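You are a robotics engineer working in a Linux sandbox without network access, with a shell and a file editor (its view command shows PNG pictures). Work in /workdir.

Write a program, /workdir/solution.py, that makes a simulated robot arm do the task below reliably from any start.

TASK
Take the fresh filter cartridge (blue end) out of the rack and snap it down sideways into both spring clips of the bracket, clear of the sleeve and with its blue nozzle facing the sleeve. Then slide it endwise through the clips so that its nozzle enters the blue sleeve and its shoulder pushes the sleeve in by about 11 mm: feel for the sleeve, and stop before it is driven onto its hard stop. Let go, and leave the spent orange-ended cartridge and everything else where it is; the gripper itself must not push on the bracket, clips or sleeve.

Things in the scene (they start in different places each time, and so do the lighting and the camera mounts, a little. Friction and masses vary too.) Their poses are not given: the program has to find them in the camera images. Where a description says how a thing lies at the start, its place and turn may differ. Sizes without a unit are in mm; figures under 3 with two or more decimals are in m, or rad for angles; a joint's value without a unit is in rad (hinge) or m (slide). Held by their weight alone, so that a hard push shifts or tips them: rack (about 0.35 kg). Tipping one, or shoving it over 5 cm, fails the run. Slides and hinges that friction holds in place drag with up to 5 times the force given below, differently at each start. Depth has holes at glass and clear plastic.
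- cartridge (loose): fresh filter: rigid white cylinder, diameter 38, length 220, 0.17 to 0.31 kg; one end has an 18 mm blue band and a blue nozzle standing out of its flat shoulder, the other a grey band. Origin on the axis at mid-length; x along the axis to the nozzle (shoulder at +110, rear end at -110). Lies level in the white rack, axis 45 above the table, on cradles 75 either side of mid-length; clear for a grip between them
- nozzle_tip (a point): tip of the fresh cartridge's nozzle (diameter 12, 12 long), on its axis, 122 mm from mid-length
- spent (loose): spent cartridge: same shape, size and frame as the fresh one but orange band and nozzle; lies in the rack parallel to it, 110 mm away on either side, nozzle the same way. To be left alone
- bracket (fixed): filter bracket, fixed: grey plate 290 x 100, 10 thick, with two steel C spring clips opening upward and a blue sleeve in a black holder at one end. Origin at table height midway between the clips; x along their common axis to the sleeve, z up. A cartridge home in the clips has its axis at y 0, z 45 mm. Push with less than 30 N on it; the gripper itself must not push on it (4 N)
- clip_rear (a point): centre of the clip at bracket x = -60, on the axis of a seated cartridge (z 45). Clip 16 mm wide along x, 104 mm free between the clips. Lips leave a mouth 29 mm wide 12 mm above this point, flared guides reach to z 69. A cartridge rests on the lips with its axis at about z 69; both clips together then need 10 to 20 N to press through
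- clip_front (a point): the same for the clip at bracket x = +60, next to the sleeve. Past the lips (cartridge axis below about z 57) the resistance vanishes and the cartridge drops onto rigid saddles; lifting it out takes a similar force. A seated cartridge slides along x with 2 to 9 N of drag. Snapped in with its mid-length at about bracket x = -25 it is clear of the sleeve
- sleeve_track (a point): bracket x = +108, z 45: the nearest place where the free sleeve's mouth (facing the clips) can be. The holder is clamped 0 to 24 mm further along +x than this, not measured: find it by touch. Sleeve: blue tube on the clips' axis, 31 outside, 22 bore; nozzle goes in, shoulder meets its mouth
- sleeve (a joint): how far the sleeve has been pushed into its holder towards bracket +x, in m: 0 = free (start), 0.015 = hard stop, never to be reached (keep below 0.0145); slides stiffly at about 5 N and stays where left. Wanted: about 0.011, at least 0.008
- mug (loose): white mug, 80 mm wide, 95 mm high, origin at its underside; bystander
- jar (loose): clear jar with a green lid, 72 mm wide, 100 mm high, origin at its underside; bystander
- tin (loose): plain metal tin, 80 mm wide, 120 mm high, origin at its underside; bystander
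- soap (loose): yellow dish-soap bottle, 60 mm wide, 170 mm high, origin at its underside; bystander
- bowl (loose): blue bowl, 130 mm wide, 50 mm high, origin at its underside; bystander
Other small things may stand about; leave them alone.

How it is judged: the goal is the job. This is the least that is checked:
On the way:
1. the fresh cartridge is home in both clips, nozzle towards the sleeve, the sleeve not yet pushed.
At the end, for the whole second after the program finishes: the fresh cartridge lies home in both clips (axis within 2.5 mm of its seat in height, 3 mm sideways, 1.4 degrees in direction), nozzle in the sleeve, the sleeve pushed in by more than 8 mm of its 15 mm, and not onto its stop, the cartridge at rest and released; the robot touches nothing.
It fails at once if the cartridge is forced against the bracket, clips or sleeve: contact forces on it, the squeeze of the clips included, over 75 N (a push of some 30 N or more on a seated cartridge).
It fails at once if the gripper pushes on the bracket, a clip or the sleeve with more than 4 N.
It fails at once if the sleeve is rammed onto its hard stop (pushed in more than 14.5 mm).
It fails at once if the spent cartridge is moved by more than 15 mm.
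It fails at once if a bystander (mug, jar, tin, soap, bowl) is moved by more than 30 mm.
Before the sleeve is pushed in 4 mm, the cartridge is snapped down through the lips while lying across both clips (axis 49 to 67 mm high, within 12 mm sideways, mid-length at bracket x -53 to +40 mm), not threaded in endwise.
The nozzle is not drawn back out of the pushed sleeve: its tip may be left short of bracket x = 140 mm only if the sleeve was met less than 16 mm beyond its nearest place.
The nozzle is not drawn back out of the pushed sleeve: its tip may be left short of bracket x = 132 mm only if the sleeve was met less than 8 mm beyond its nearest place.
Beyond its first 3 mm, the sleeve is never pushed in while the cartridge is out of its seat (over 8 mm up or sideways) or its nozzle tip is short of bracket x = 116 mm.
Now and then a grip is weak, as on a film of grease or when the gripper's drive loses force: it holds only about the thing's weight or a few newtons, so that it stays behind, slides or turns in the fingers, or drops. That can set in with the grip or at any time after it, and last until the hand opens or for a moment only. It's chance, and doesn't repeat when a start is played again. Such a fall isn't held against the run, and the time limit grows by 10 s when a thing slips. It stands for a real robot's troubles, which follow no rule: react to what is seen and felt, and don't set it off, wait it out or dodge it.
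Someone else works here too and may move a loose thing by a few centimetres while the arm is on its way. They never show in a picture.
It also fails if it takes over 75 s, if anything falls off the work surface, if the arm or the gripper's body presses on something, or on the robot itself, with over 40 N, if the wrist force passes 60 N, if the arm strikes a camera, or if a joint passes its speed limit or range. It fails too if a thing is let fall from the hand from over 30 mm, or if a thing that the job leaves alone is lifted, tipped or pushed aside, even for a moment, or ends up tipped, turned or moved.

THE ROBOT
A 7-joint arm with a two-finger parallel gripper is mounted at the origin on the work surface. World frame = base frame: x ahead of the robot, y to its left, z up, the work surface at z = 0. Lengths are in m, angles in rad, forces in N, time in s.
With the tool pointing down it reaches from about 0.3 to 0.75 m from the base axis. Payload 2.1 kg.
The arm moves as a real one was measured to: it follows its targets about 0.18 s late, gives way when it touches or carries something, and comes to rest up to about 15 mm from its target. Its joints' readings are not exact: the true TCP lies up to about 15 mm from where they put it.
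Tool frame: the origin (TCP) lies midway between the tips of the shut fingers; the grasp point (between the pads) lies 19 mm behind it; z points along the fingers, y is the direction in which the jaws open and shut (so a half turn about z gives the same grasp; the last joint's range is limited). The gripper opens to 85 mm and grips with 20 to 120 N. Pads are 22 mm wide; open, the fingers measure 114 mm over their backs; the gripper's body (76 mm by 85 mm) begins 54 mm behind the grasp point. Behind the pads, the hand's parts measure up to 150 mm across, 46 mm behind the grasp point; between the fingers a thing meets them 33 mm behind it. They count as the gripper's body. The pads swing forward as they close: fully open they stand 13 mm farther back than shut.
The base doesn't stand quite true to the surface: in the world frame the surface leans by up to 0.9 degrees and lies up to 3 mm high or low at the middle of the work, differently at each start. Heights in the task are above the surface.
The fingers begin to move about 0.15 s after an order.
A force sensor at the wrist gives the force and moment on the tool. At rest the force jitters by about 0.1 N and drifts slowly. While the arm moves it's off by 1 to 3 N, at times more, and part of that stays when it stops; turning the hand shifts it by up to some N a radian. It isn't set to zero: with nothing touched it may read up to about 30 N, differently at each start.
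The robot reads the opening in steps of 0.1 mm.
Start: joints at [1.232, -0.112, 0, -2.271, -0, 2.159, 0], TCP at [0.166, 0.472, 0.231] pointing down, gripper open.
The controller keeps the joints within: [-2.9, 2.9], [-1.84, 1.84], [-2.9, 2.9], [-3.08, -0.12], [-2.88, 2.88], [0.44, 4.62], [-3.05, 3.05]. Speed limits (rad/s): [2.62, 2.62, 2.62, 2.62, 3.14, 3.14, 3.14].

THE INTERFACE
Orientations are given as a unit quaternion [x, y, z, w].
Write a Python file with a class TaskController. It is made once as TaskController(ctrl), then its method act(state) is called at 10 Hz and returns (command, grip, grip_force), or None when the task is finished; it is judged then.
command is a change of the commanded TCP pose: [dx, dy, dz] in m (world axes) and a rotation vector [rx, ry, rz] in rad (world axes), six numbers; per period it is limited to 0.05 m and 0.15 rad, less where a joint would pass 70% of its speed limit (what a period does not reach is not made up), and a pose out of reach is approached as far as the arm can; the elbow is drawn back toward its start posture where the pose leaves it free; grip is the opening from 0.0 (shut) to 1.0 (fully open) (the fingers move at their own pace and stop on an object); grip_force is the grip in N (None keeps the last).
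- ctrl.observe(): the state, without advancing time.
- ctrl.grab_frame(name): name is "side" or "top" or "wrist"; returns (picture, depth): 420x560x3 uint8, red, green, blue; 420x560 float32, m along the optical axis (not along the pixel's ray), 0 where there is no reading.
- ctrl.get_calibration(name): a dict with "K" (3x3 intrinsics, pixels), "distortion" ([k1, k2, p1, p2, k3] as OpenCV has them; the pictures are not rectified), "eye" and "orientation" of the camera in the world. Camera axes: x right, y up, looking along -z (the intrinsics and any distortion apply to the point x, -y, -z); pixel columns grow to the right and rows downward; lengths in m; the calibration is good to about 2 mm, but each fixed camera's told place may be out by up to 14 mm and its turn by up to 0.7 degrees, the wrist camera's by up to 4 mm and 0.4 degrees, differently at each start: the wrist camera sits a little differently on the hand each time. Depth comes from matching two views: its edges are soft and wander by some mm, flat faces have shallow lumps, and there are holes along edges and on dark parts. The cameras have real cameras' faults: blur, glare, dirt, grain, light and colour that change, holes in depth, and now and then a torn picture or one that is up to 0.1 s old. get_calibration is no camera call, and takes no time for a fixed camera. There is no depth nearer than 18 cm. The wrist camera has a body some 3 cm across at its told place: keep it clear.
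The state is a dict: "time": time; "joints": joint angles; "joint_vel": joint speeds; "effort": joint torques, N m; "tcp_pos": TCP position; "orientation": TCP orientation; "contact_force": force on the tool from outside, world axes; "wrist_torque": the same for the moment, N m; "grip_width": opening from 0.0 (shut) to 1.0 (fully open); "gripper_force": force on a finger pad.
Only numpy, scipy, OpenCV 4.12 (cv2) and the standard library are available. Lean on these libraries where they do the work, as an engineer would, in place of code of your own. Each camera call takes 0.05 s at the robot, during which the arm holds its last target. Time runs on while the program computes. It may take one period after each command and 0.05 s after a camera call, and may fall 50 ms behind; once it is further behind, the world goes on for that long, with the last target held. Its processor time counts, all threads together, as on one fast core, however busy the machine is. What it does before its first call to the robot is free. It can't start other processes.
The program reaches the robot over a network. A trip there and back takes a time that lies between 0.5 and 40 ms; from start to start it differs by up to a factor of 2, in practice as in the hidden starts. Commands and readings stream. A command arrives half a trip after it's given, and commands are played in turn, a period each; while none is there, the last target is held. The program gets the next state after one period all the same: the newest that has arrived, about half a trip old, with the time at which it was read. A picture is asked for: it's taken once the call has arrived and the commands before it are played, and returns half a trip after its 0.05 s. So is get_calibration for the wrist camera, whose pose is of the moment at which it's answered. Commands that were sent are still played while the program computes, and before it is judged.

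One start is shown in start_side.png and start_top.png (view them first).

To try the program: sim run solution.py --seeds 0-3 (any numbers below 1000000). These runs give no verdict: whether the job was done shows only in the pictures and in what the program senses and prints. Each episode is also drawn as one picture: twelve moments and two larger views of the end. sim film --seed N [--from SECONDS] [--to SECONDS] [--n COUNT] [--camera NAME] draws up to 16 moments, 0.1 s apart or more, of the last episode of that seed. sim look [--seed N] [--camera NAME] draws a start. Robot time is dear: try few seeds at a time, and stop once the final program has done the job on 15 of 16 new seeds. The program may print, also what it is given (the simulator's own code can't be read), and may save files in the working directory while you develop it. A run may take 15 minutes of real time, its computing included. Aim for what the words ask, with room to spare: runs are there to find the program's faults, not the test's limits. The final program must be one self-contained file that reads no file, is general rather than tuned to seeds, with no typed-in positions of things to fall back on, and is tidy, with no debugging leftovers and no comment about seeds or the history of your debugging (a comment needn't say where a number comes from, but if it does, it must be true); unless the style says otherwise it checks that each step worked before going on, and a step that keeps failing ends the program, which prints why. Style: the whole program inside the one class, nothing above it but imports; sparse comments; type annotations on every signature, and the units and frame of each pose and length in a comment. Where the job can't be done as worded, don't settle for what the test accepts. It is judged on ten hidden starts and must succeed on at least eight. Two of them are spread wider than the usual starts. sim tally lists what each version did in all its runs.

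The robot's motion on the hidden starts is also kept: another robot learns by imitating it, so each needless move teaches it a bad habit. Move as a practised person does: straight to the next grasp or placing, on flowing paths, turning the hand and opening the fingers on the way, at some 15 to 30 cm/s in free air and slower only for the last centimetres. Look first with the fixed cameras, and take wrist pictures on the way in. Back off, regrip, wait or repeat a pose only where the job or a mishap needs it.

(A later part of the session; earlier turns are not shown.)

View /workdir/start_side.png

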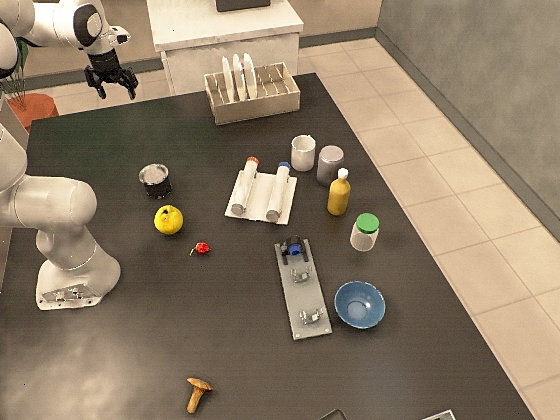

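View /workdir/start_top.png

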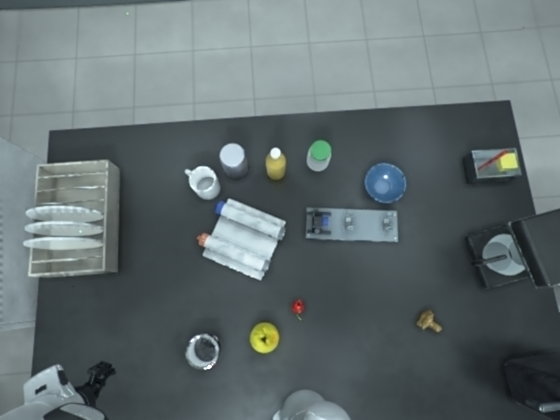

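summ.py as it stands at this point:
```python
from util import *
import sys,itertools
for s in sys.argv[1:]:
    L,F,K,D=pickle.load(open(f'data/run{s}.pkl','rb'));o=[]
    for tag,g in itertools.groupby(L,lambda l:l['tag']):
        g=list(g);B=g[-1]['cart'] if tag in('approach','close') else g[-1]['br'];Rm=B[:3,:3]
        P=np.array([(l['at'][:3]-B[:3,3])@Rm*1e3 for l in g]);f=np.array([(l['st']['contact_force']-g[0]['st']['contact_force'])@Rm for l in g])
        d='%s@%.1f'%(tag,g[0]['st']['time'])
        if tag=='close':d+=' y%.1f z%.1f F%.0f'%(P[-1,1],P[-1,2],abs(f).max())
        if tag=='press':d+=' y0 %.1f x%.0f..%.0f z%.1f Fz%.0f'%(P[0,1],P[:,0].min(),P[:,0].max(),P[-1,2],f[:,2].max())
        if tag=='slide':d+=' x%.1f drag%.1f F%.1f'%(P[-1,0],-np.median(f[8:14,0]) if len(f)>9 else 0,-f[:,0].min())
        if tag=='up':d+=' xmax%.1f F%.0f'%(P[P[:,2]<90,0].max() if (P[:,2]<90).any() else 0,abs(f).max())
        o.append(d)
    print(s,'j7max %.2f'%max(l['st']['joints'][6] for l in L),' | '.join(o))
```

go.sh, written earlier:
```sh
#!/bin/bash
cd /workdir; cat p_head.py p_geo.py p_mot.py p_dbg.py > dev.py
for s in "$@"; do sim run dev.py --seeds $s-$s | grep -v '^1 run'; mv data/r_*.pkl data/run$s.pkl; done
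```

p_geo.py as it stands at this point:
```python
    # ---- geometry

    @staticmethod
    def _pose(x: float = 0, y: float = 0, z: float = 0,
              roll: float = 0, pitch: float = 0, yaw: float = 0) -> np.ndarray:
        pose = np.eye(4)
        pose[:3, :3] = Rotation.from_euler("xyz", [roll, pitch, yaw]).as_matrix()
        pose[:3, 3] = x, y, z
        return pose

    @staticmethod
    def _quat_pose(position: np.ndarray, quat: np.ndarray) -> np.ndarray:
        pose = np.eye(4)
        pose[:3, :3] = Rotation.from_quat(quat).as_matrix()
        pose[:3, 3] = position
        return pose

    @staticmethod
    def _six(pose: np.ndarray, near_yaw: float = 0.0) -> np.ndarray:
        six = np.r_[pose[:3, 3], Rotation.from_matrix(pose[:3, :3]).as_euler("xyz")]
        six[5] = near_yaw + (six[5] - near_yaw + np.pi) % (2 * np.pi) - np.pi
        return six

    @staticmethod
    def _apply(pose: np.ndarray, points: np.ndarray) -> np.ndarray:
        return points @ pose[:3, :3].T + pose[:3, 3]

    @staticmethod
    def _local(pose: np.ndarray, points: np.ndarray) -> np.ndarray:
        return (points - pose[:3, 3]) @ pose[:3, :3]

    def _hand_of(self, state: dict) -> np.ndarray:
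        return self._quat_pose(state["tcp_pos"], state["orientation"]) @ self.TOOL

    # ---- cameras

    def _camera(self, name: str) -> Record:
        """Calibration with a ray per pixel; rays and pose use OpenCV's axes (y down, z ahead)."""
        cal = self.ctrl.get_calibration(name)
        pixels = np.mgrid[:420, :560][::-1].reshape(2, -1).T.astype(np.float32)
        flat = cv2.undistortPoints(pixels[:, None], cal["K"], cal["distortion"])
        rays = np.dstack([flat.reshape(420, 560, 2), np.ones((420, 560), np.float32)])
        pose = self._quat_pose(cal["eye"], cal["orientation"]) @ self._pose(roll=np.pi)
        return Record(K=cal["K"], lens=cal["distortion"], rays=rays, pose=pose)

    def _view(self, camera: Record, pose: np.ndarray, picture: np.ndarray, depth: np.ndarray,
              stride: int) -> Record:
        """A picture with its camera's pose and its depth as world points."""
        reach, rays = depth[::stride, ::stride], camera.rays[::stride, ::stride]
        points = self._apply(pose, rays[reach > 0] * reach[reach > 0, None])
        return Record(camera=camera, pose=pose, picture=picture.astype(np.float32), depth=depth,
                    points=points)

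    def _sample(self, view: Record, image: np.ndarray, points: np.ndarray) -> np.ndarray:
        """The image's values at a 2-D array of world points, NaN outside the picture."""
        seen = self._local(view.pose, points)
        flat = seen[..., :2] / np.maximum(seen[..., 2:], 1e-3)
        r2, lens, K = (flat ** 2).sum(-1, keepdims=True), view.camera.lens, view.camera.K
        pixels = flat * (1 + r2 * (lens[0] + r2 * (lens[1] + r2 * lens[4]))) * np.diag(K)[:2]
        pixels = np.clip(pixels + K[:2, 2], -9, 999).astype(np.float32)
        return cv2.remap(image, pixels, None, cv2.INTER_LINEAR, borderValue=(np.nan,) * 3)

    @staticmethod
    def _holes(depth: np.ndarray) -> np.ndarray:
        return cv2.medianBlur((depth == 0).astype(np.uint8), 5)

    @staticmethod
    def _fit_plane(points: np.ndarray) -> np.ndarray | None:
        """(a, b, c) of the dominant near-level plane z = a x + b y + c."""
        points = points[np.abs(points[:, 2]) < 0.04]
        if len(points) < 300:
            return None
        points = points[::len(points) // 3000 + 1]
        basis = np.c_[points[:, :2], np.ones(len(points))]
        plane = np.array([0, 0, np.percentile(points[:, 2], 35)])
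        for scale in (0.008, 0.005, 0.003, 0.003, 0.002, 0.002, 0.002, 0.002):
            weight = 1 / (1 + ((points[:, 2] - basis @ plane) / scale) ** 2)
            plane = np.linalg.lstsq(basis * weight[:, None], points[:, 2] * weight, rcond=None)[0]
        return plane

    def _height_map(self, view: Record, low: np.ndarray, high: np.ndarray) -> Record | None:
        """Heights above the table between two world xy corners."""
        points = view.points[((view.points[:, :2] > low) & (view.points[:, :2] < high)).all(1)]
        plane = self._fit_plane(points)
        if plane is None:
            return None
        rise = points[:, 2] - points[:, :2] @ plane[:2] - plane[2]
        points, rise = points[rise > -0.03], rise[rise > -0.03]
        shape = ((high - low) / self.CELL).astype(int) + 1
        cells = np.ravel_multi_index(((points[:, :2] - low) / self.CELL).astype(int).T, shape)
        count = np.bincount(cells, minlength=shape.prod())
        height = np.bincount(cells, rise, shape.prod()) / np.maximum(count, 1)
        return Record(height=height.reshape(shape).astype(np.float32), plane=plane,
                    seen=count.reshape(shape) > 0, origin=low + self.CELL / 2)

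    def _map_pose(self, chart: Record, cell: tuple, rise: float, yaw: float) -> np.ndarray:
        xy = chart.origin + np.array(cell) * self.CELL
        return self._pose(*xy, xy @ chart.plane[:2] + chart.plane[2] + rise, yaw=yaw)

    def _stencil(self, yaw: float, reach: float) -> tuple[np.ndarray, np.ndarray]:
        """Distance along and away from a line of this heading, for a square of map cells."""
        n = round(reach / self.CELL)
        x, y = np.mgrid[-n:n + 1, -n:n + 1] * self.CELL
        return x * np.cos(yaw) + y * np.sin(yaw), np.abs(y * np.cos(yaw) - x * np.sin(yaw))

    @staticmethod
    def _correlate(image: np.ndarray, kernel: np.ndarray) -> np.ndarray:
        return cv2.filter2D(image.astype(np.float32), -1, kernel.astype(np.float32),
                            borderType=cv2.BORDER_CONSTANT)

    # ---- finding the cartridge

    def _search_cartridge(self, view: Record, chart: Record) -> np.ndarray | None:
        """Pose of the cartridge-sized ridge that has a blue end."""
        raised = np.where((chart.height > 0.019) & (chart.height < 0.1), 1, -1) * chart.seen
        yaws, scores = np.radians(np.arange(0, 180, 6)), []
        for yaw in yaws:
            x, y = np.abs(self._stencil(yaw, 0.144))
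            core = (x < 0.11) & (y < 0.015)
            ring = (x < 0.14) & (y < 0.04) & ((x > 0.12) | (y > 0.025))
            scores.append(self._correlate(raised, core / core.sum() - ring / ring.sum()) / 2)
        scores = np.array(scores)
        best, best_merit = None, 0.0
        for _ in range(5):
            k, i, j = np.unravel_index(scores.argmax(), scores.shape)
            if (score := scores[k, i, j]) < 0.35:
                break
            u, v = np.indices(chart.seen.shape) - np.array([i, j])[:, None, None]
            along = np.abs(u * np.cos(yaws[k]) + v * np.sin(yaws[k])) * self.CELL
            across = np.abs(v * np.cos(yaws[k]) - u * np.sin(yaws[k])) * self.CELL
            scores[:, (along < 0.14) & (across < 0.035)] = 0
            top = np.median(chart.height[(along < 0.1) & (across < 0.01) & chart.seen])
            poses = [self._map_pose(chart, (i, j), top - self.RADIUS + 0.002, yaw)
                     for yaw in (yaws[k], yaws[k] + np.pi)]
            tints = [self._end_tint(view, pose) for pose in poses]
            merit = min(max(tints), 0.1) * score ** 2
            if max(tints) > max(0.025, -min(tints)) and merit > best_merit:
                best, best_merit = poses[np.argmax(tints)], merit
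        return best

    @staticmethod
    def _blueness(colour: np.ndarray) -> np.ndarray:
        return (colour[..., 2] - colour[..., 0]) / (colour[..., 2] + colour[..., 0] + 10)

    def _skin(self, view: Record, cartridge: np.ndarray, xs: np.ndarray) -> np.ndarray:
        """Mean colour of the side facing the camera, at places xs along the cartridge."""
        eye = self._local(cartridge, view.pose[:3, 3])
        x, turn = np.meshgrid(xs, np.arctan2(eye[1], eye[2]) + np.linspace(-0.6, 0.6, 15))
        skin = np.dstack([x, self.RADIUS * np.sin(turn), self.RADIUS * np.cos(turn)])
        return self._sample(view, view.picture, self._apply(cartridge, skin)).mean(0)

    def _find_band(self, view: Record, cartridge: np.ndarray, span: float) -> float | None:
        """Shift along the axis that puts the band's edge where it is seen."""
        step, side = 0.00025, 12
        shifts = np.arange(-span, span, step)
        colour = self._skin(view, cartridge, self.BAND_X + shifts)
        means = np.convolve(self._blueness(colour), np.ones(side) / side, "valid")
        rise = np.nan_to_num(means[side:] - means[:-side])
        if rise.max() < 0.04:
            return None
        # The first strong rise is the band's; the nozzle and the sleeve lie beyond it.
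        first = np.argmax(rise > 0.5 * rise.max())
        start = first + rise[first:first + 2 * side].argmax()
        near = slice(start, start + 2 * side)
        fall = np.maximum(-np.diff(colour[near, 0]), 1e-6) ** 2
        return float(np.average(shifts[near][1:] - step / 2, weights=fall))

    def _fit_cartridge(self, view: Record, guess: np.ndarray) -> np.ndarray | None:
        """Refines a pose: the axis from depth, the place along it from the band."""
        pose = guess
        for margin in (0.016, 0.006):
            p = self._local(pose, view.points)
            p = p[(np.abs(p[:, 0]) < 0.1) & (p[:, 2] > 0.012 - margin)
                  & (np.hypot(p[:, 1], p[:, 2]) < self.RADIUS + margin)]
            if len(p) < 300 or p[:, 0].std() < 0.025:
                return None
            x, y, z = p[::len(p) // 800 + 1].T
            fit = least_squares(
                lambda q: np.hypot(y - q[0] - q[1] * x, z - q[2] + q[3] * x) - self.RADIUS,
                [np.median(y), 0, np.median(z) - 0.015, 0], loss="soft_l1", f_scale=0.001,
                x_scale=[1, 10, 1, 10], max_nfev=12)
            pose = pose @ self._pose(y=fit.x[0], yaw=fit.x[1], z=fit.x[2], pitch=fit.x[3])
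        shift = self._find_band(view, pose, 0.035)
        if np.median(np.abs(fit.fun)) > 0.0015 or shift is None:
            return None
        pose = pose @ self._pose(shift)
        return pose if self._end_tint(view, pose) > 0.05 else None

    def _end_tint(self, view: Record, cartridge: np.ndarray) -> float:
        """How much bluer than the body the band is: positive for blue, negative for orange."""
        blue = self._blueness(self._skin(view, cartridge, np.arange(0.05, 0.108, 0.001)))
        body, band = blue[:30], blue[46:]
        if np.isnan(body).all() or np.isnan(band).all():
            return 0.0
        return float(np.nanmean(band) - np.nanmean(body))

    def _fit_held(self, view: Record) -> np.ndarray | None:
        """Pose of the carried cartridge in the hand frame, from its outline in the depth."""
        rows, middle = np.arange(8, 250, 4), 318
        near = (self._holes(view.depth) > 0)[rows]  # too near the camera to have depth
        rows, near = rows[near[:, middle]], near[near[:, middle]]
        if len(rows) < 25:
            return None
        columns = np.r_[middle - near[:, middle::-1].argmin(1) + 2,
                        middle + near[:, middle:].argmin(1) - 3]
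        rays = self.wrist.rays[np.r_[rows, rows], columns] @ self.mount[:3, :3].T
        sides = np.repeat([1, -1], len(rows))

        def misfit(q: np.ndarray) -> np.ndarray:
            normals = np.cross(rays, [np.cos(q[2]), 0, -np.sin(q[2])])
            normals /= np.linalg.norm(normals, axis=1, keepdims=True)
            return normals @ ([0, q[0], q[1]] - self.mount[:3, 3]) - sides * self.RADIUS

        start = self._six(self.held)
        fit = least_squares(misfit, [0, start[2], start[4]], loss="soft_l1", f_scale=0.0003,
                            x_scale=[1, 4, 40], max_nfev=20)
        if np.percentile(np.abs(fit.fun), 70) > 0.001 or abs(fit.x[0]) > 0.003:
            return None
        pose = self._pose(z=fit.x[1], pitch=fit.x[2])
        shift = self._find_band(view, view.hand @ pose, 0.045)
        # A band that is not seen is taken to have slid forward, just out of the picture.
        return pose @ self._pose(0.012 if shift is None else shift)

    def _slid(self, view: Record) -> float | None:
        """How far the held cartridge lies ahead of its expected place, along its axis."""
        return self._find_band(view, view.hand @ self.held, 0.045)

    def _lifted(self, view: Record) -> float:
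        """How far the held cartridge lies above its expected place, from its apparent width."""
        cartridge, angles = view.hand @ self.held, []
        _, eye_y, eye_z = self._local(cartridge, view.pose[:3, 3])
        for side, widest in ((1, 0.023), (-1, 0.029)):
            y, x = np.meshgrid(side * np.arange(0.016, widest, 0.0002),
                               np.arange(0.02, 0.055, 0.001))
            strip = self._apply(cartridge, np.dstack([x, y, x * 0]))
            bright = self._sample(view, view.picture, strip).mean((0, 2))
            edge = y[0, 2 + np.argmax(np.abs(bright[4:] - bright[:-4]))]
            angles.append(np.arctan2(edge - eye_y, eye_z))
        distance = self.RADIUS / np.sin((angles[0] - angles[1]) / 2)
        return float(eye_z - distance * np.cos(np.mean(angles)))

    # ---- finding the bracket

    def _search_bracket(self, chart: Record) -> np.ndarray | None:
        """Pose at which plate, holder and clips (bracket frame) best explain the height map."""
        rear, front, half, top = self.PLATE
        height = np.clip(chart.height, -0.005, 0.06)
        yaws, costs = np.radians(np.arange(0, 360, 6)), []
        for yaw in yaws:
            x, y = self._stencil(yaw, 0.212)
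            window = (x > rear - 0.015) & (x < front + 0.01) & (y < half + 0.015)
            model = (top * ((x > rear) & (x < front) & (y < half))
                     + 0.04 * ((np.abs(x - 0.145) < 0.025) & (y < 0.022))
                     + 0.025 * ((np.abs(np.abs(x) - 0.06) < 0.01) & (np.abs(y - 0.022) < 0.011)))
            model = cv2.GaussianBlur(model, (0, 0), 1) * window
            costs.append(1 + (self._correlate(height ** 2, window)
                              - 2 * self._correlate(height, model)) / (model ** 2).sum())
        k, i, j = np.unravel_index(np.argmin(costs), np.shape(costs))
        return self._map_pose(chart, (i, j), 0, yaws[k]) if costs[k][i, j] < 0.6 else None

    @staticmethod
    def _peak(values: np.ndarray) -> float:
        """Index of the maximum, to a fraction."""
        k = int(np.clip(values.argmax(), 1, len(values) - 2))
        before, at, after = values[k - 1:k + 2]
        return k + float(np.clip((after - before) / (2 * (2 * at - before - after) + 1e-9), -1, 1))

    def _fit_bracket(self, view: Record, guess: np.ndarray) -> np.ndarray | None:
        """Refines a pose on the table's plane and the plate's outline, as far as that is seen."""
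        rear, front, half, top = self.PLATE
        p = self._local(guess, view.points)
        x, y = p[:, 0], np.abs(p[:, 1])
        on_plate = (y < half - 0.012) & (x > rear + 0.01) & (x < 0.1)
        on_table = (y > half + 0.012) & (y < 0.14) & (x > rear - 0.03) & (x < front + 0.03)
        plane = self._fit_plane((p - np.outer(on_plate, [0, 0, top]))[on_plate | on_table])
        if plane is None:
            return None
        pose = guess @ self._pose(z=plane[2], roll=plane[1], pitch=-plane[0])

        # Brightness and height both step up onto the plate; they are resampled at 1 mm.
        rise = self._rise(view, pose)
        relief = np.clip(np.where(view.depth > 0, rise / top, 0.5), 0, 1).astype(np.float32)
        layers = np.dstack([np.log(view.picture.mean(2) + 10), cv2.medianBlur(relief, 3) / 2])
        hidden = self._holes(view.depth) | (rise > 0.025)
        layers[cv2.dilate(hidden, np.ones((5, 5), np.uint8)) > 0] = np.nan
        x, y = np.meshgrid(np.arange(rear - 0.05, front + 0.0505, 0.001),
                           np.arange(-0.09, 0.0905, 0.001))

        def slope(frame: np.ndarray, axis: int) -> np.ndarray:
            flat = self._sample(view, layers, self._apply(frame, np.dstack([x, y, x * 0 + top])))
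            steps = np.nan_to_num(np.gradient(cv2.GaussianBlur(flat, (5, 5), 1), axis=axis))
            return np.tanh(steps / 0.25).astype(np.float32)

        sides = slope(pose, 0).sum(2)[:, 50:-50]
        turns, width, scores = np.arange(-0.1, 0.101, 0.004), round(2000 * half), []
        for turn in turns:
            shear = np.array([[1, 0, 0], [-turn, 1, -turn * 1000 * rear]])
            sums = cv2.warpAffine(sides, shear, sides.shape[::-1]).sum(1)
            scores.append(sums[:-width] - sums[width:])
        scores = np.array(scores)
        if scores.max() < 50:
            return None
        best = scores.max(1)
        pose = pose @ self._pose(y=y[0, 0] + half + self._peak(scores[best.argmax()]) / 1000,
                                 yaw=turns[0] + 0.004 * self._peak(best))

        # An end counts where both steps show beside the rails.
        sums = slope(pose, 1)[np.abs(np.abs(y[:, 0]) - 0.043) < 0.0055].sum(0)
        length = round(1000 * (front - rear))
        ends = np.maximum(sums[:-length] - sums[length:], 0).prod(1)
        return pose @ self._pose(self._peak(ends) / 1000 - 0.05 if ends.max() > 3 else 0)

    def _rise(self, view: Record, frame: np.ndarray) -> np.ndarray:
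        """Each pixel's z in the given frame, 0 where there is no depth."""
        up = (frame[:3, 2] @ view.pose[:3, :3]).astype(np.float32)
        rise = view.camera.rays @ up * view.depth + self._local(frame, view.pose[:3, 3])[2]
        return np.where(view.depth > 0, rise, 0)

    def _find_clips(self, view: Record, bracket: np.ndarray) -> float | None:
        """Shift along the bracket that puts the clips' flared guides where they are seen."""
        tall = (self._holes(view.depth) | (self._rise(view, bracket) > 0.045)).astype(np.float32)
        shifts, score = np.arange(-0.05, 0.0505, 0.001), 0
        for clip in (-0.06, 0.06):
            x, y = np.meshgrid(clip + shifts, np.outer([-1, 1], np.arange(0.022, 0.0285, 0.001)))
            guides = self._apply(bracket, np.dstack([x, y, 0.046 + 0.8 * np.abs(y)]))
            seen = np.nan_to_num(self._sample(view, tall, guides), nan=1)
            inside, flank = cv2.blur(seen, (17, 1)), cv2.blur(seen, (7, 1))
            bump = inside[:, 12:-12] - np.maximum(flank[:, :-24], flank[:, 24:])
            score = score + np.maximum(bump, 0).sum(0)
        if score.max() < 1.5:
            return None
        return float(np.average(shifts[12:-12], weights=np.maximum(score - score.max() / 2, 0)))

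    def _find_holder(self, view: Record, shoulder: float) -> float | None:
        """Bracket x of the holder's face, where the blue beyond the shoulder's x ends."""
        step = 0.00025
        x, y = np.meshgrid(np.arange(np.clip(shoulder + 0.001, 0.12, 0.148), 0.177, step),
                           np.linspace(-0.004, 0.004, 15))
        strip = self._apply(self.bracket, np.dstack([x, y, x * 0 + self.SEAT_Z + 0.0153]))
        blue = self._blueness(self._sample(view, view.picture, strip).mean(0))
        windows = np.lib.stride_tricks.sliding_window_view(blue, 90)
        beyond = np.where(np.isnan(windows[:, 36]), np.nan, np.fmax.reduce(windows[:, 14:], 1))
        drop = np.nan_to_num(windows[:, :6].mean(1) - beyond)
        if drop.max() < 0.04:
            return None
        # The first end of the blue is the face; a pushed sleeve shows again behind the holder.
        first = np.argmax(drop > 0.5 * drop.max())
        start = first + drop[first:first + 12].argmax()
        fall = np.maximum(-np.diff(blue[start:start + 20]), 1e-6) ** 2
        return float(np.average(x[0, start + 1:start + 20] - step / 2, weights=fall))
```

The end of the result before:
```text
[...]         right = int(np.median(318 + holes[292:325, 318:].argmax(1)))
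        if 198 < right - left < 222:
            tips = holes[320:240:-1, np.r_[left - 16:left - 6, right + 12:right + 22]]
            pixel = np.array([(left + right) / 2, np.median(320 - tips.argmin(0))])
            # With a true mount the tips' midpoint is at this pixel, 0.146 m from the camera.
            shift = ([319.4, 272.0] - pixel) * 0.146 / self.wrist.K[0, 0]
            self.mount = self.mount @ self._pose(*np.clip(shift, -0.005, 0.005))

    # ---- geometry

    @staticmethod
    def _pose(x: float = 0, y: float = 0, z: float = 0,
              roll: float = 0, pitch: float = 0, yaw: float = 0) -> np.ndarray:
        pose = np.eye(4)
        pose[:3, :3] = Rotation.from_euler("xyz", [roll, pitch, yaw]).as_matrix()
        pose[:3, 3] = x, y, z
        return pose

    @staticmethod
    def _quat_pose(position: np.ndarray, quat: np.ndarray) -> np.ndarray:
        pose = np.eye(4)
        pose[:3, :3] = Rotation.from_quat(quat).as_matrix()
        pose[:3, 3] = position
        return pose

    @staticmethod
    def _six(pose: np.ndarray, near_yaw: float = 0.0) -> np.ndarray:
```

```bash
cd /workdir && ./go.sh 210; python3 summ.py 210; cat show.py; ls *.txt *.log 2>/dev/null
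```

```text
seed 210: ran (18.6 s, 0.64 s of it while the program computed)
  peaks (forces smoothed over 0.04 s; joint_speed as a share of its limit): {'wrist_N': 12.09, 'joint_speed': 0.33}
  printed:
    Done: the sleeve is seen pushed in by 10.8 mm
seed 210 drawn, picture: /workdir/pics/film_61_210.png
210 j7max 2.13 approach@0.7 | close@4.5 y0.3 z-0.4 F7 | carry@5.1 | press@8.8 y0 -4.4 x-29..-26 z44.0 Fz18 | slide@11.8 x21.6 drag3.2 F12.1 | up@15.6 xmax21.7 F4 | insp@17.2
from util import *
import sys
np.set_printoptions(precision=1,suppress=True,linewidth=200,formatter={'float':lambda v:'%6.1f'%v})
L,F,K,D=pickle.load(open(f'data/run{sys.argv[1]}.pkl','rb'))
tags=sys.argv[2].split(',') if len(sys.argv)>2 else None
z=None;pt=None
for l in L:
    if l['tag']!=pt and l['tag'] in('approach','close','press','pick','carry'): z=l['st']['contact_force'];zt=l['st']['wrist_torque']
    pt=l['tag']
    if z is None: z=l['st']['contact_force'];zt=l['st']['wrist_torque']
    if tags and l['tag'] not in tags: continue
    B=l['cart'] if l['tag'] in('approach','close','pick') else l['br'];Rm=B[:3,:3];yaw=np.arctan2(Rm[1,0],Rm[0,0])
    print('%5.2f %-6s'%(l['st']['time'],l['tag'][:6]),(l['at'][:3]-B[:3,3])@Rm*1e3,'%5.1f %5.1f'%(np.degrees(l['at'][4]+Rm[2,0]),np.degrees((l['at'][5]-yaw+np.pi)%(2*np.pi)-np.pi)),'cmd',(l['cmd'][:3]-l['at'][:3])@Rm*1e3,'F',(l['st']['contact_force']-z)@Rm,'M',((l['st']['wrist_torque']-zt)@Rm*10),'%.1f %.0f'%(l['st']['grip_width']*85,l['st']['gripper_force']))
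```

View /workdir/pics/film_60_210.png

```bash
cd /workdir && python3 show.py 210 press,slide; grep -rl "seed 210" /tmp/bash_jobs.*/*/stdout | while read f; do echo $f; grep -A12 "seed 210" $f | head -20; done
```

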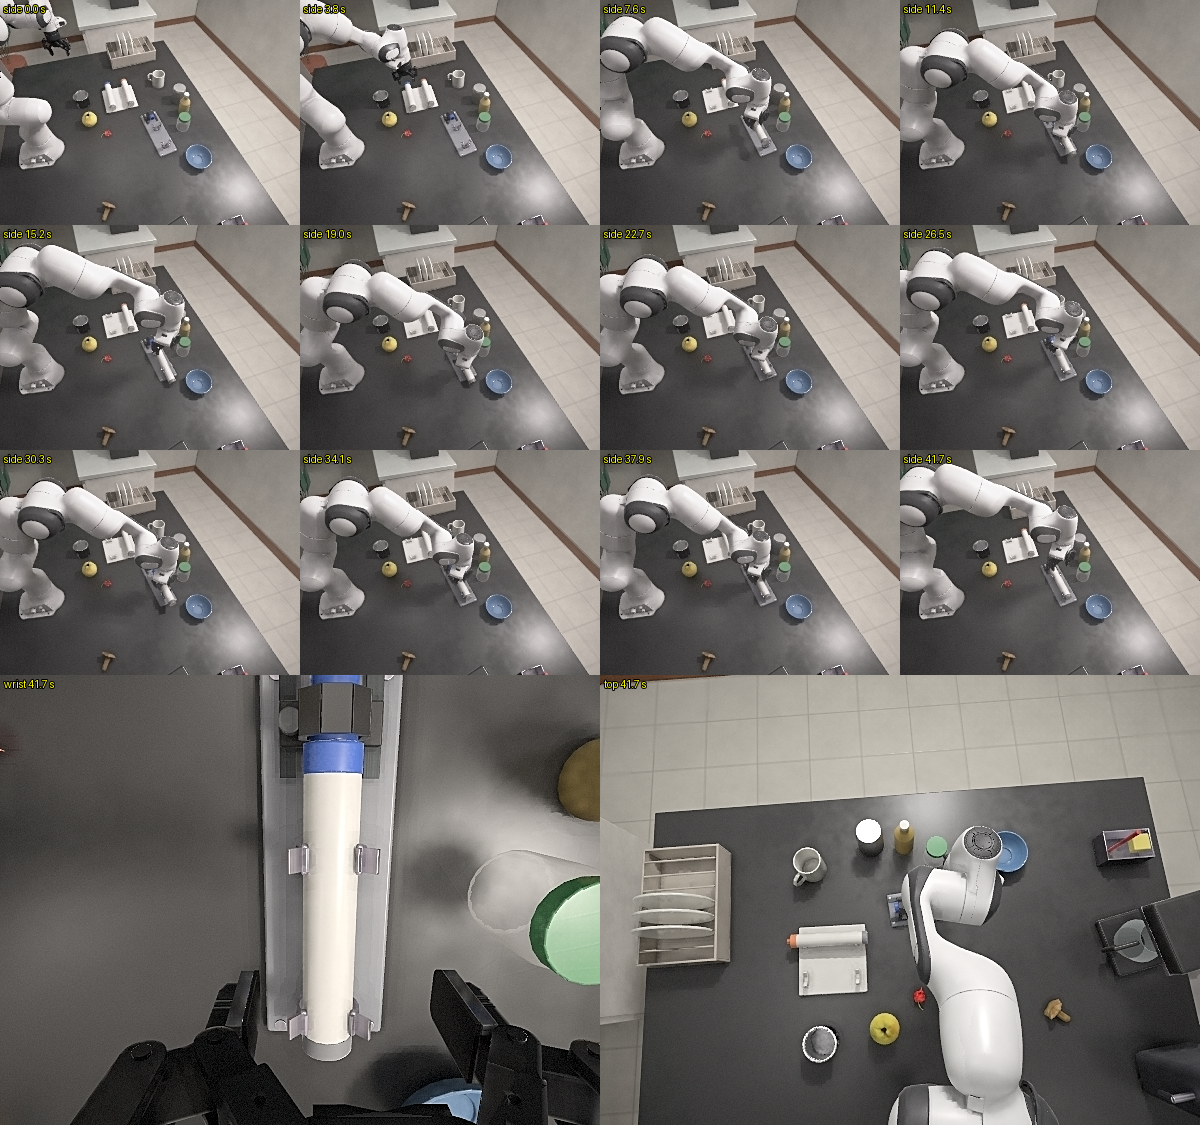

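```text
 8.85 press  [ -27.4   -4.4   82.5]  -2.5   0.1 cmd [  -0.6   -3.2  -11.6] F [   0.0    0.0    0.0] M [   0.0    0.0    0.0] 35.5 100
 8.95 press  [ -27.8   -4.6   77.1]  -2.5   0.0 cmd [  -0.1   -2.9  -10.7] F [  -0.1   -0.0    0.2] M [  -0.1    0.0   -0.1] 35.5 100
 9.05 press  [ -28.0   -4.6   74.1]  -2.6  -0.0 cmd [   0.6   -1.3  -12.2] F [   1.0    4.1    5.6] M [  10.9   -3.6    0.5] 35.5 100
 9.15 press  [ -28.0   -4.4   73.8]  -2.8  -0.1 cmd [   1.0    0.3  -11.9] F [   0.9    4.4   10.9] M [  12.1   -4.3    0.6] 35.5 101
 9.25 press  [ -28.0   -4.4   73.6]  -2.9  -0.2 cmd [   1.2    2.1  -11.8] F [   0.6    4.6   12.7] M [  13.2   -4.0    0.7] 35.5 101
 9.35 press  [ -28.2   -4.1   73.3]  -3.1  -0.2 cmd [   1.7    3.9  -11.4] F [   0.7    5.2   12.3] M [  13.7   -3.4    0.7] 35.5 101
 9.45 press  [ -28.4   -3.3   72.6]  -3.2  -0.4 cmd [   1.9    5.1  -10.7] F [   0.1    4.9   11.5] M [  13.9   -2.5    0.5] 35.5 101
 9.55 press  [ -28.6   -1.2   70.7]  -3.3  -0.5 cmd [   1.7    4.9   -8.8] F [  -0.9    4.9    8.0] M [  13.3   -1.2    0.6] 35.5 101
 9.65 press  [ -28.4    1.3   67.6]  -3.4  -0.5 cmd [   1.5    3.4  -10.3] F [  -0.3    2.5    8.1] M [   7.1   -1.2    2.2] 35.5 101
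 9.75 press  [ -28.4    1.1   67.0]  -3.4  -0.4 cmd [   1.3    5.0  -14.1] F [  -0.6    3.3    9.3] M [   9.6   -1.1    2.6] 35.5 101
 9.85 press  [ -28.3    1.3   66.6]  -3.5  -0.3 cmd [   1.0    6.2  -18.3] F [  -0.8    3.4   10.4] M [   9.0   -1.7    2.7] 35.5 101
 9.95 press  [ -28.3    1.4   65.7]  -3.5  -0.3 cmd [   1.0    7.1  -19.0] F [  -0.2    2.6   11.7] M [   8.0   -2.5    2.8] 35.5 101
10.05 press  [ -28.4    1.5   64.7]  -3.5  -0.3 cmd [   1.0    8.0  -19.5] F [  -0.2    2.3   13.0] M [   7.3   -3.7    2.5] 35.5 101
10.15 press  [ -28.4    1.6   63.6]  -3.5  -0.3 cmd [   0.7    8.7  -20.0] F [  -0.8    2.1   13.4] M [   6.4   -4.5    2.4] 35.5 101
10.25 press  [ -28.4    1.7   62.8]  -3.6  -0.3 cmd [   0.6    9.4  -20.9] F [  -0.6    1.9   14.2] M [   5.9   -5.4    2.5] 35.5 101
10.35 press  [ -28.4    1.7   62.2]  -3.6  -0.3 cmd [   0.4   10.0  -21.8] F [  -0.5    1.7   14.5] M [   4.2   -6.2    2.5] 35.5 101
10.45 press  [ -28.4    1.8   61.5]  -3.6  -0.3 cmd [   0.2   10.3  -22.8] F [  -0.4    0.9   13.6] M [   2.6   -4.9    2.1] 35.5 101
10.55 press  [ -28.5    1.9   60.9]  -3.6  -0.3 cmd [   0.3   10.6  -23.7] F [  -0.3    0.7   14.4] M [   2.0   -6.6    2.2] 35.5 101
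10.65 press  [ -28.5    2.1   60.3]  -3.6  -0.3 cmd [   0.1   10.5  -24.7] F [  -0.3    0.3   13.6] M [  -0.2   -6.0    1.8] 35.5 101
10.75 press  [ -28.5    2.1   59.6]  -3.6  -0.3 cmd [   0.1   10.2  -25.6] F [  -0.2   -0.8   11.6] M [  -2.2   -7.4    1.6] 35.5 101
10.85 press  [ -28.5    2.1   58.8]  -3.6  -0.3 cmd [  -0.3   10.0  -26.4] F [  -0.8   -0.4   13.1] M [  -1.5   -6.1    1.2] 35.5 101
10.95 press  [ -28.5    2.1   57.7]  -3.6  -0.3 cmd [  -1.0    9.7  -13.3] F [  -1.2   -0.6   11.9] M [  -2.5   -6.4    1.1] 35.5 101
11.05 press  [ -28.3    2.3   55.6]  -3.6  -0.3 cmd [  -1.7    8.7  -11.1] F [  -1.2   -2.1   10.6] M [  -4.6   -6.2    0.5] 35.5 101
11.15 press  [ -27.9    2.5   52.6]  -3.6  -0.2 cmd [  -2.4    6.7  -11.2] F [  -0.9   -4.5    4.1] M [ -10.2   -4.2   -0.0] 35.5 100
11.25 press  [ -27.5    2.5   50.8]  -3.6  -0.1 cmd [  -3.1    4.8  -12.3] F [  -0.9   -4.8    1.4] M [ -11.5   -1.0   -1.3] 35.5 100
11.35 press  [ -26.9    2.6   48.0]  -3.5   0.1 cmd [  -3.9    2.3   -3.6] F [  -0.2   -5.9   -2.1] M [ -14.0    1.7   -2.0] 35.5 100
11.45 press  [ -26.5    1.6   43.9]  -3.4   0.2 cmd [  -4.1    4.9    0.5] F [   0.3    3.9   18.1] M [  12.5   -0.7    0.3] 35.5 103
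11.55 press  [ -26.5    1.7   44.0]  -3.3   0.4 cmd [   0.0    0.0    0.0] F [   1.3   -0.8    5.6] M [  -1.1   -1.7   -2.6] 35.5 101
11.75 slide  [ -26.4    1.6   44.1]  -3.4   0.4 cmd [   4.5    0.0    2.0] F [  -0.1   -0.0    5.2] M [   1.3    2.7   -1.6] 35.5 101
11.85 slide  [ -26.4    1.7   44.1]  -3.5   0.3 cmd [   9.0    0.1    4.2] F [  -0.1    0.3    5.4] M [   1.9    2.5   -0.9] 35.5 101
11.95 slide  [ -26.3    1.6   44.1]  -3.5   0.3 cmd [  13.3    0.5    5.9] F [  -1.6    0.7    4.2] M [   3.2    7.1   -1.0] 35.5 101
12.05 slide  [ -26.2    1.6   44.1]  -3.5   0.4 cmd [  17.8    0.8    7.1] F [  -3.1    0.8    3.0] M [   3.6   11.1   -1.9] 35.5 101
12.15 slide  [ -26.0    1.4   44.2]  -3.4   0.4 cmd [  19.5    2.0    8.2] F [  -3.9    2.7    2.9] M [   8.2   11.7   -1.5] 35.5 101
12.25 slide  [ -24.4    1.4   44.2]  -3.4   0.4 cmd [  19.9    3.1    9.2] F [  -4.0    2.5    2.5] M [   7.3   11.8   -1.5] 35.5 101
12.35 slide  [ -21.1    1.4   44.3]  -3.5   0.4 cmd [  18.6    3.7    9.6] F [  -3.4    1.5    1.4] M [   5.2   11.0   -1.5] 35.5 101
12.45 slide  [ -17.4    1.4   44.4]  -3.6   0.4 cmd [  16.9    3.8    9.9] F [  -3.1    0.4    1.0] M [   2.6   10.9   -1.5] 35.5 101
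12.55 slide  [ -14.3    1.3   44.5]  -3.7   0.4 cmd [  15.8    3.8    9.7] F [  -3.3   -0.2   -0.3] M [   1.6   11.0   -1.8] 35.5 101
12.65 slide  [ -12.0    1.3   44.6]  -3.8   0.5 cmd [  15.5    3.6    9.7] F [  -3.2   -0.6    0.1] M [   1.0   10.9   -1.7] 35.5 101
12.75 slide  [ -10.1    1.3   44.6]  -3.8   0.5 cmd [  15.6    3.6    9.5] F [  -3.1   -0.1   -0.4] M [   0.9   11.2   -1.7] 35.5 101
12.85 slide  [  -8.4    1.2   44.6]  -3.8   0.5 cmd [  15.9    3.5    9.5] F [  -3.2   -0.3    0.0] M [   1.0   11.1   -1.6] 35.5 101
12.95 slide  [  -6.7    1.2   44.7]  -3.8   0.4 cmd [  16.2    3.4    9.4] F [  -3.1   -0.2   -0.2] M [   1.2   11.2   -1.6] 35.5 101
13.05 slide  [  -4.8    1.1   44.7]  -3.8   0.4 cmd [  16.4    3.4    9.2] F [  -3.7   -0.3   -0.3] M [   1.1   11.3   -1.6] 35.5 101
13.15 slide  [  -2.9    1.1   44.7]  -3.8   0.4 cmd [  16.4    3.3    9.3] F [  -3.6   -0.2    0.2] M [   1.3   11.3   -1.6] 35.5 101
13.25 slide  [  -0.9    1.1   44.7]  -3.8   0.4 cmd [  16.4    3.3    9.4] F [  -3.6   -0.2    0.3] M [   1.5   11.3   -1.6] 35.5 101
13.35 slide  [   1.2    1.0   44.8]  -3.8   0.4 cmd [  16.4    3.3    9.2] F [  -3.1   -0.1   -0.4] M [   1.5   11.3   -1.5] 35.5 101
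13.45 slide  [   3.2    0.9   44.8]  -3.8   0.4 cmd [  16.3    3.4    9.1] F [  -3.6   -0.1   -0.2] M [   1.5   11.4   -1.6] 35.5 101
13.55 slide  [   5.2    0.9   44.8]  -3.8   0.4 cmd [  16.3    3.3    9.0] F [  -3.3   -0.1   -0.0] M [   1.6   11.4   -1.6] 35.5 101
13.65 slide  [   7.2    0.9   44.9]  -3.8   0.4 cmd [  16.3    3.4    8.9] F [  -3.2   -0.0   -0.4] M [   1.8   11.4   -1.5] 35.5 101
13.75 slide  [   9.2    0.8   44.9]  -3.8   0.4 cmd [  16.3    3.4    8.8] F [  -3.3   -0.1    0.0] M [   1.6   11.5   -1.6] 35.5 101
13.85 slide  [   9.6    0.8   44.9]  -3.7   0.4 cmd [  17.9    3.3    8.9] F [  -4.9   -0.2    0.1] M [   1.5   15.2   -1.4] 35.5 101
13.95 slide  [   9.7    0.8   44.9]  -3.6   0.4 cmd [  19.9    3.2    8.8] F [  -5.6   -0.1   -0.2] M [   1.8   17.0   -1.2] 35.5 101
14.05 slide  [   9.7    0.8   44.9]  -3.5   0.4 cmd [  21.8    3.2    8.8] F [  -6.4   -0.1    0.0] M [   1.9   18.9   -1.1] 35.5 101
14.15 slide  [   9.8    0.8   44.9]  -3.4   0.4 cmd [  23.7    3.3    8.7] F [  -7.2    0.1   -0.2] M [   1.8   20.8   -1.2] 35.5 101
14.25 slide  [   9.8    0.8   44.9]  -3.4   0.4 cmd [  25.7    3.2    8.7] F [  -8.3   -0.2   -0.2] M [   1.9   22.9   -1.1] 35.5 101
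14.35 slide  [   9.9    0.8   44.8]  -3.3   0.4 cmd [  27.6    3.1    8.5] F [  -9.1   -0.2   -0.4] M [   2.0   24.6   -0.9] 35.5 101
14.45 slide  [   9.9    0.8   44.8]  -3.2   0.4 cmd [  29.6    3.1    8.4] F [ -10.1   -0.1   -0.4] M [   2.2   26.8   -1.0] 35.5 101
14.55 slide  [  10.0    0.7   44.9]  -3.1   0.4 cmd [  31.5    3.2    8.2] F [ -11.0   -0.0   -0.3] M [   2.3   28.7   -1.1] 35.5 101
14.65 slide  [  10.1    0.7   44.8]  -3.0   0.3 cmd [  33.5    3.2    8.0] F [ -11.9    0.1   -0.6] M [   2.6   30.3   -0.9] 35.5 101
14.75 slide  [  10.4    0.7   44.8]  -2.9   0.3 cmd [  35.1    3.4    8.0] F [ -12.2    0.4   -0.1] M [   2.5   30.9   -0.9] 35.5 101
14.85 slide  [  11.4    0.7   44.9]  -2.9   0.3 cmd [  36.2    3.6    8.0] F [ -12.0    0.4    0.2] M [   2.6   31.0   -0.9] 35.5 101
14.95 slide  [  12.9    0.7   44.9]  -2.9   0.3 cmd [  36.6    3.6    8.0] F [ -12.1   -0.0   -0.0] M [   2.4   31.0   -0.9] 35.5 101
15.05 slide  [  14.9    0.6   44.9]  -2.8   0.3 cmd [  36.3    3.7    7.9] F [ -12.0    0.1   -0.1] M [   2.2   31.0   -0.9] 35.5 101
15.15 slide  [  16.9    0.6   44.9]  -2.8   0.3 cmd [  34.8    3.7    7.8] F [ -11.9   -0.0   -0.2] M [   1.9   30.9   -1.0] 35.5 101
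15.25 slide  [  18.9    0.5   44.9]  -2.8   0.3 cmd [  33.2    3.8    7.7] F [ -11.7    0.0   -0.2] M [   1.9   30.8   -0.9] 35.5 101
15.35 slide  [  20.6    0.5   45.0]  -2.8   0.3 cmd [  31.9    3.8    7.6] F [ -12.1   -0.0   -0.1] M [   1.9   30.6   -1.0] 35.5 101
15.45 slide  [  21.6    0.5   45.0]  -2.8   0.3 cmd [   0.0    0.0    0.0] F [ -11.9   -0.1    0.1] M [   1.6   30.4   -0.9] 35.5 101
```

```bash
cd /workdir && cat t4.py; cat t3.py; ls data/run*.pkl; grep -n "_fit_plane" -A16 p_geo.py | sed -n 1,40p
```

```text
from t2 import *
import sys
for s in sys.argv[1:]:
  L,F=load(s);t.wrist=F[0]['v'].camera;t.held=t._pose(-.002,0,0,pitch=.04)
  o=[]
  for f in F[1:]:
    v=f['v'];t.mount=np.linalg.inv(v.hand)@v.pose;t.bracket=f['br']
    if f['tag']=='carry':h=t._fit_held(v);o.append('h%s'%(None if h is None else f6(h)[[2,4]]))
    if f['tag'] in('close','press','slide','ease'):o.append('%s %.1f'%(f['tag'],t._lifted(v)*1e3))
  c=t._fit_cartridge(v,f['cart']);b=t._fit_bracket(v,f['br'])
  if c is not None:
    t.bracket=b;sh=t._in_bracket(c)[0]+.11 if 0 else t._local(b,c[:3,3])[0]+.11;fc=t._find_holder(v,sh);o.append('depth %s'%(fc and round(18-(fc-sh)*1e3,1)))
  print(s,*o)
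from t2 import *
import sys
for s in sys.argv[1:]:
  L,F=load(s);t.wrist=F[0]['v'].camera;t.held=np.eye(4);b0=F[-1]['br']
  for f in F[1:]:
    v=f['v'];t.mount=np.linalg.inv(v.hand)@v.pose;t0=time.time()
    h=t._fit_held(v);o=t._band_offset(v);b=t._fit_bracket(v,b0);x=None;hf=None
    if b is not None:
        x=t._find_clips(v,b);t.bracket=b@t._pose(x or 0);hf=t._find_holder(v)
    c=t._fit_cartridge(v,f['cart'])
    print(f['tag'],'%.1f'%f['t'],(t._local(b0,v.hand[:3,3])*1e3).round(),'held',h is not None and f6(h)[[0,2,4]],'band',o is not None and o*1e3,'br',b is not None and f6(np.linalg.inv(b0)@b),x and round(x*1e3,1),hf and round(hf*1e3,1),'c',f6(c),round(time.time()-t0,2))
data/run0.pkl
data/run1.pkl
data/run10.pkl
data/run101.pkl
data/run11.pkl
data/run12.pkl
data/run13.pkl
data/run14.pkl
data/run15.pkl
data/run2.pkl
data/run210.pkl
data/run3.pkl
data/run4.pkl
data/run5.pkl
data/run6.pkl
data/run7.pkl
data/run8.pkl
data/run9.pkl
data/run901.pkl
68:    def _fit_plane(points: np.ndarray) -> np.ndarray | None:
69-        """(a, b, c) of the dominant near-level plane z = a x + b y + c."""
70-        points = points[np.abs(points[:, 2]) < 0.04]
71-        if len(points) < 300:
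72-            return None
73-        points = points[::len(points) // 3000 + 1]
74-        basis = np.c_[points[:, :2], np.ones(len(points))]
75-        plane = np.array([0, 0, np.percentile(points[:, 2], 35)])
76-        for scale in (0.008, 0.005, 0.003, 0.003, 0.002, 0.002, 0.002, 0.002):
77-            weight = 1 / (1 + ((points[:, 2] - basis @ plane) / scale) ** 2)
78-            plane = np.linalg.lstsq(basis * weight[:, None], points[:, 2] * weight, rcond=None)[0]
79-        return plane
80-
81-    def _height_map(self, view: Record, low: np.ndarray, high: np.ndarray) -> Record | None:
82-        """Heights above the table between two world xy corners."""
83-        points = view.points[((view.points[:, :2] > low) & (view.points[:, :2] < high)).all(1)]
84:        plane = self._fit_plane(points)
85-        if plane is None:
86-            return None
87-        rise = points[:, 2] - points[:, :2] @ plane[:2] - plane[2]
88-        points, rise = points[rise > -0.03], rise[rise > -0.03]
89-        shape = ((high - low) / self.CELL).astype(int) + 1
90-        cells = np.ravel_multi_index(((points[:, :2] - low) / self.CELL).astype(int).T, shape)
91-        count = np.bincount(cells, minlength=shape.prod())
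92-        height = np.bincount(cells, rise, shape.prod()) / np.maximum(count, 1)
93-        return Record(height=height.reshape(shape).astype(np.float32), plane=plane,
94-                    seen=count.reshape(shape) > 0, origin=low + self.CELL / 2)
95-
96-    def _map_pose(self, chart: Record, cell: tuple, rise: float, yaw: float) -> np.ndarray:
97-        xy = chart.origin + np.array(cell) * self.CELL
98-        return self._pose(*xy, xy @ chart.plane[:2] + chart.plane[2] + rise, yaw=yaw)
99-
100-    def _stencil(self, yaw: float, reach: float) -> tuple[np.ndarray, np.ndarray]:
--
275:        plane = self._fit_plane((p - np.outer(on_plate, [0, 0, top]))[on_plate | on_table])
276-        if plane is None:
277-            return None
278-        pose = guess @ self._pose(z=plane[2], roll=plane[1], pitch=-plane[0])
279-
280-        # Brightness and height both step up onto the plate; they are resampled at 1 mm.
```

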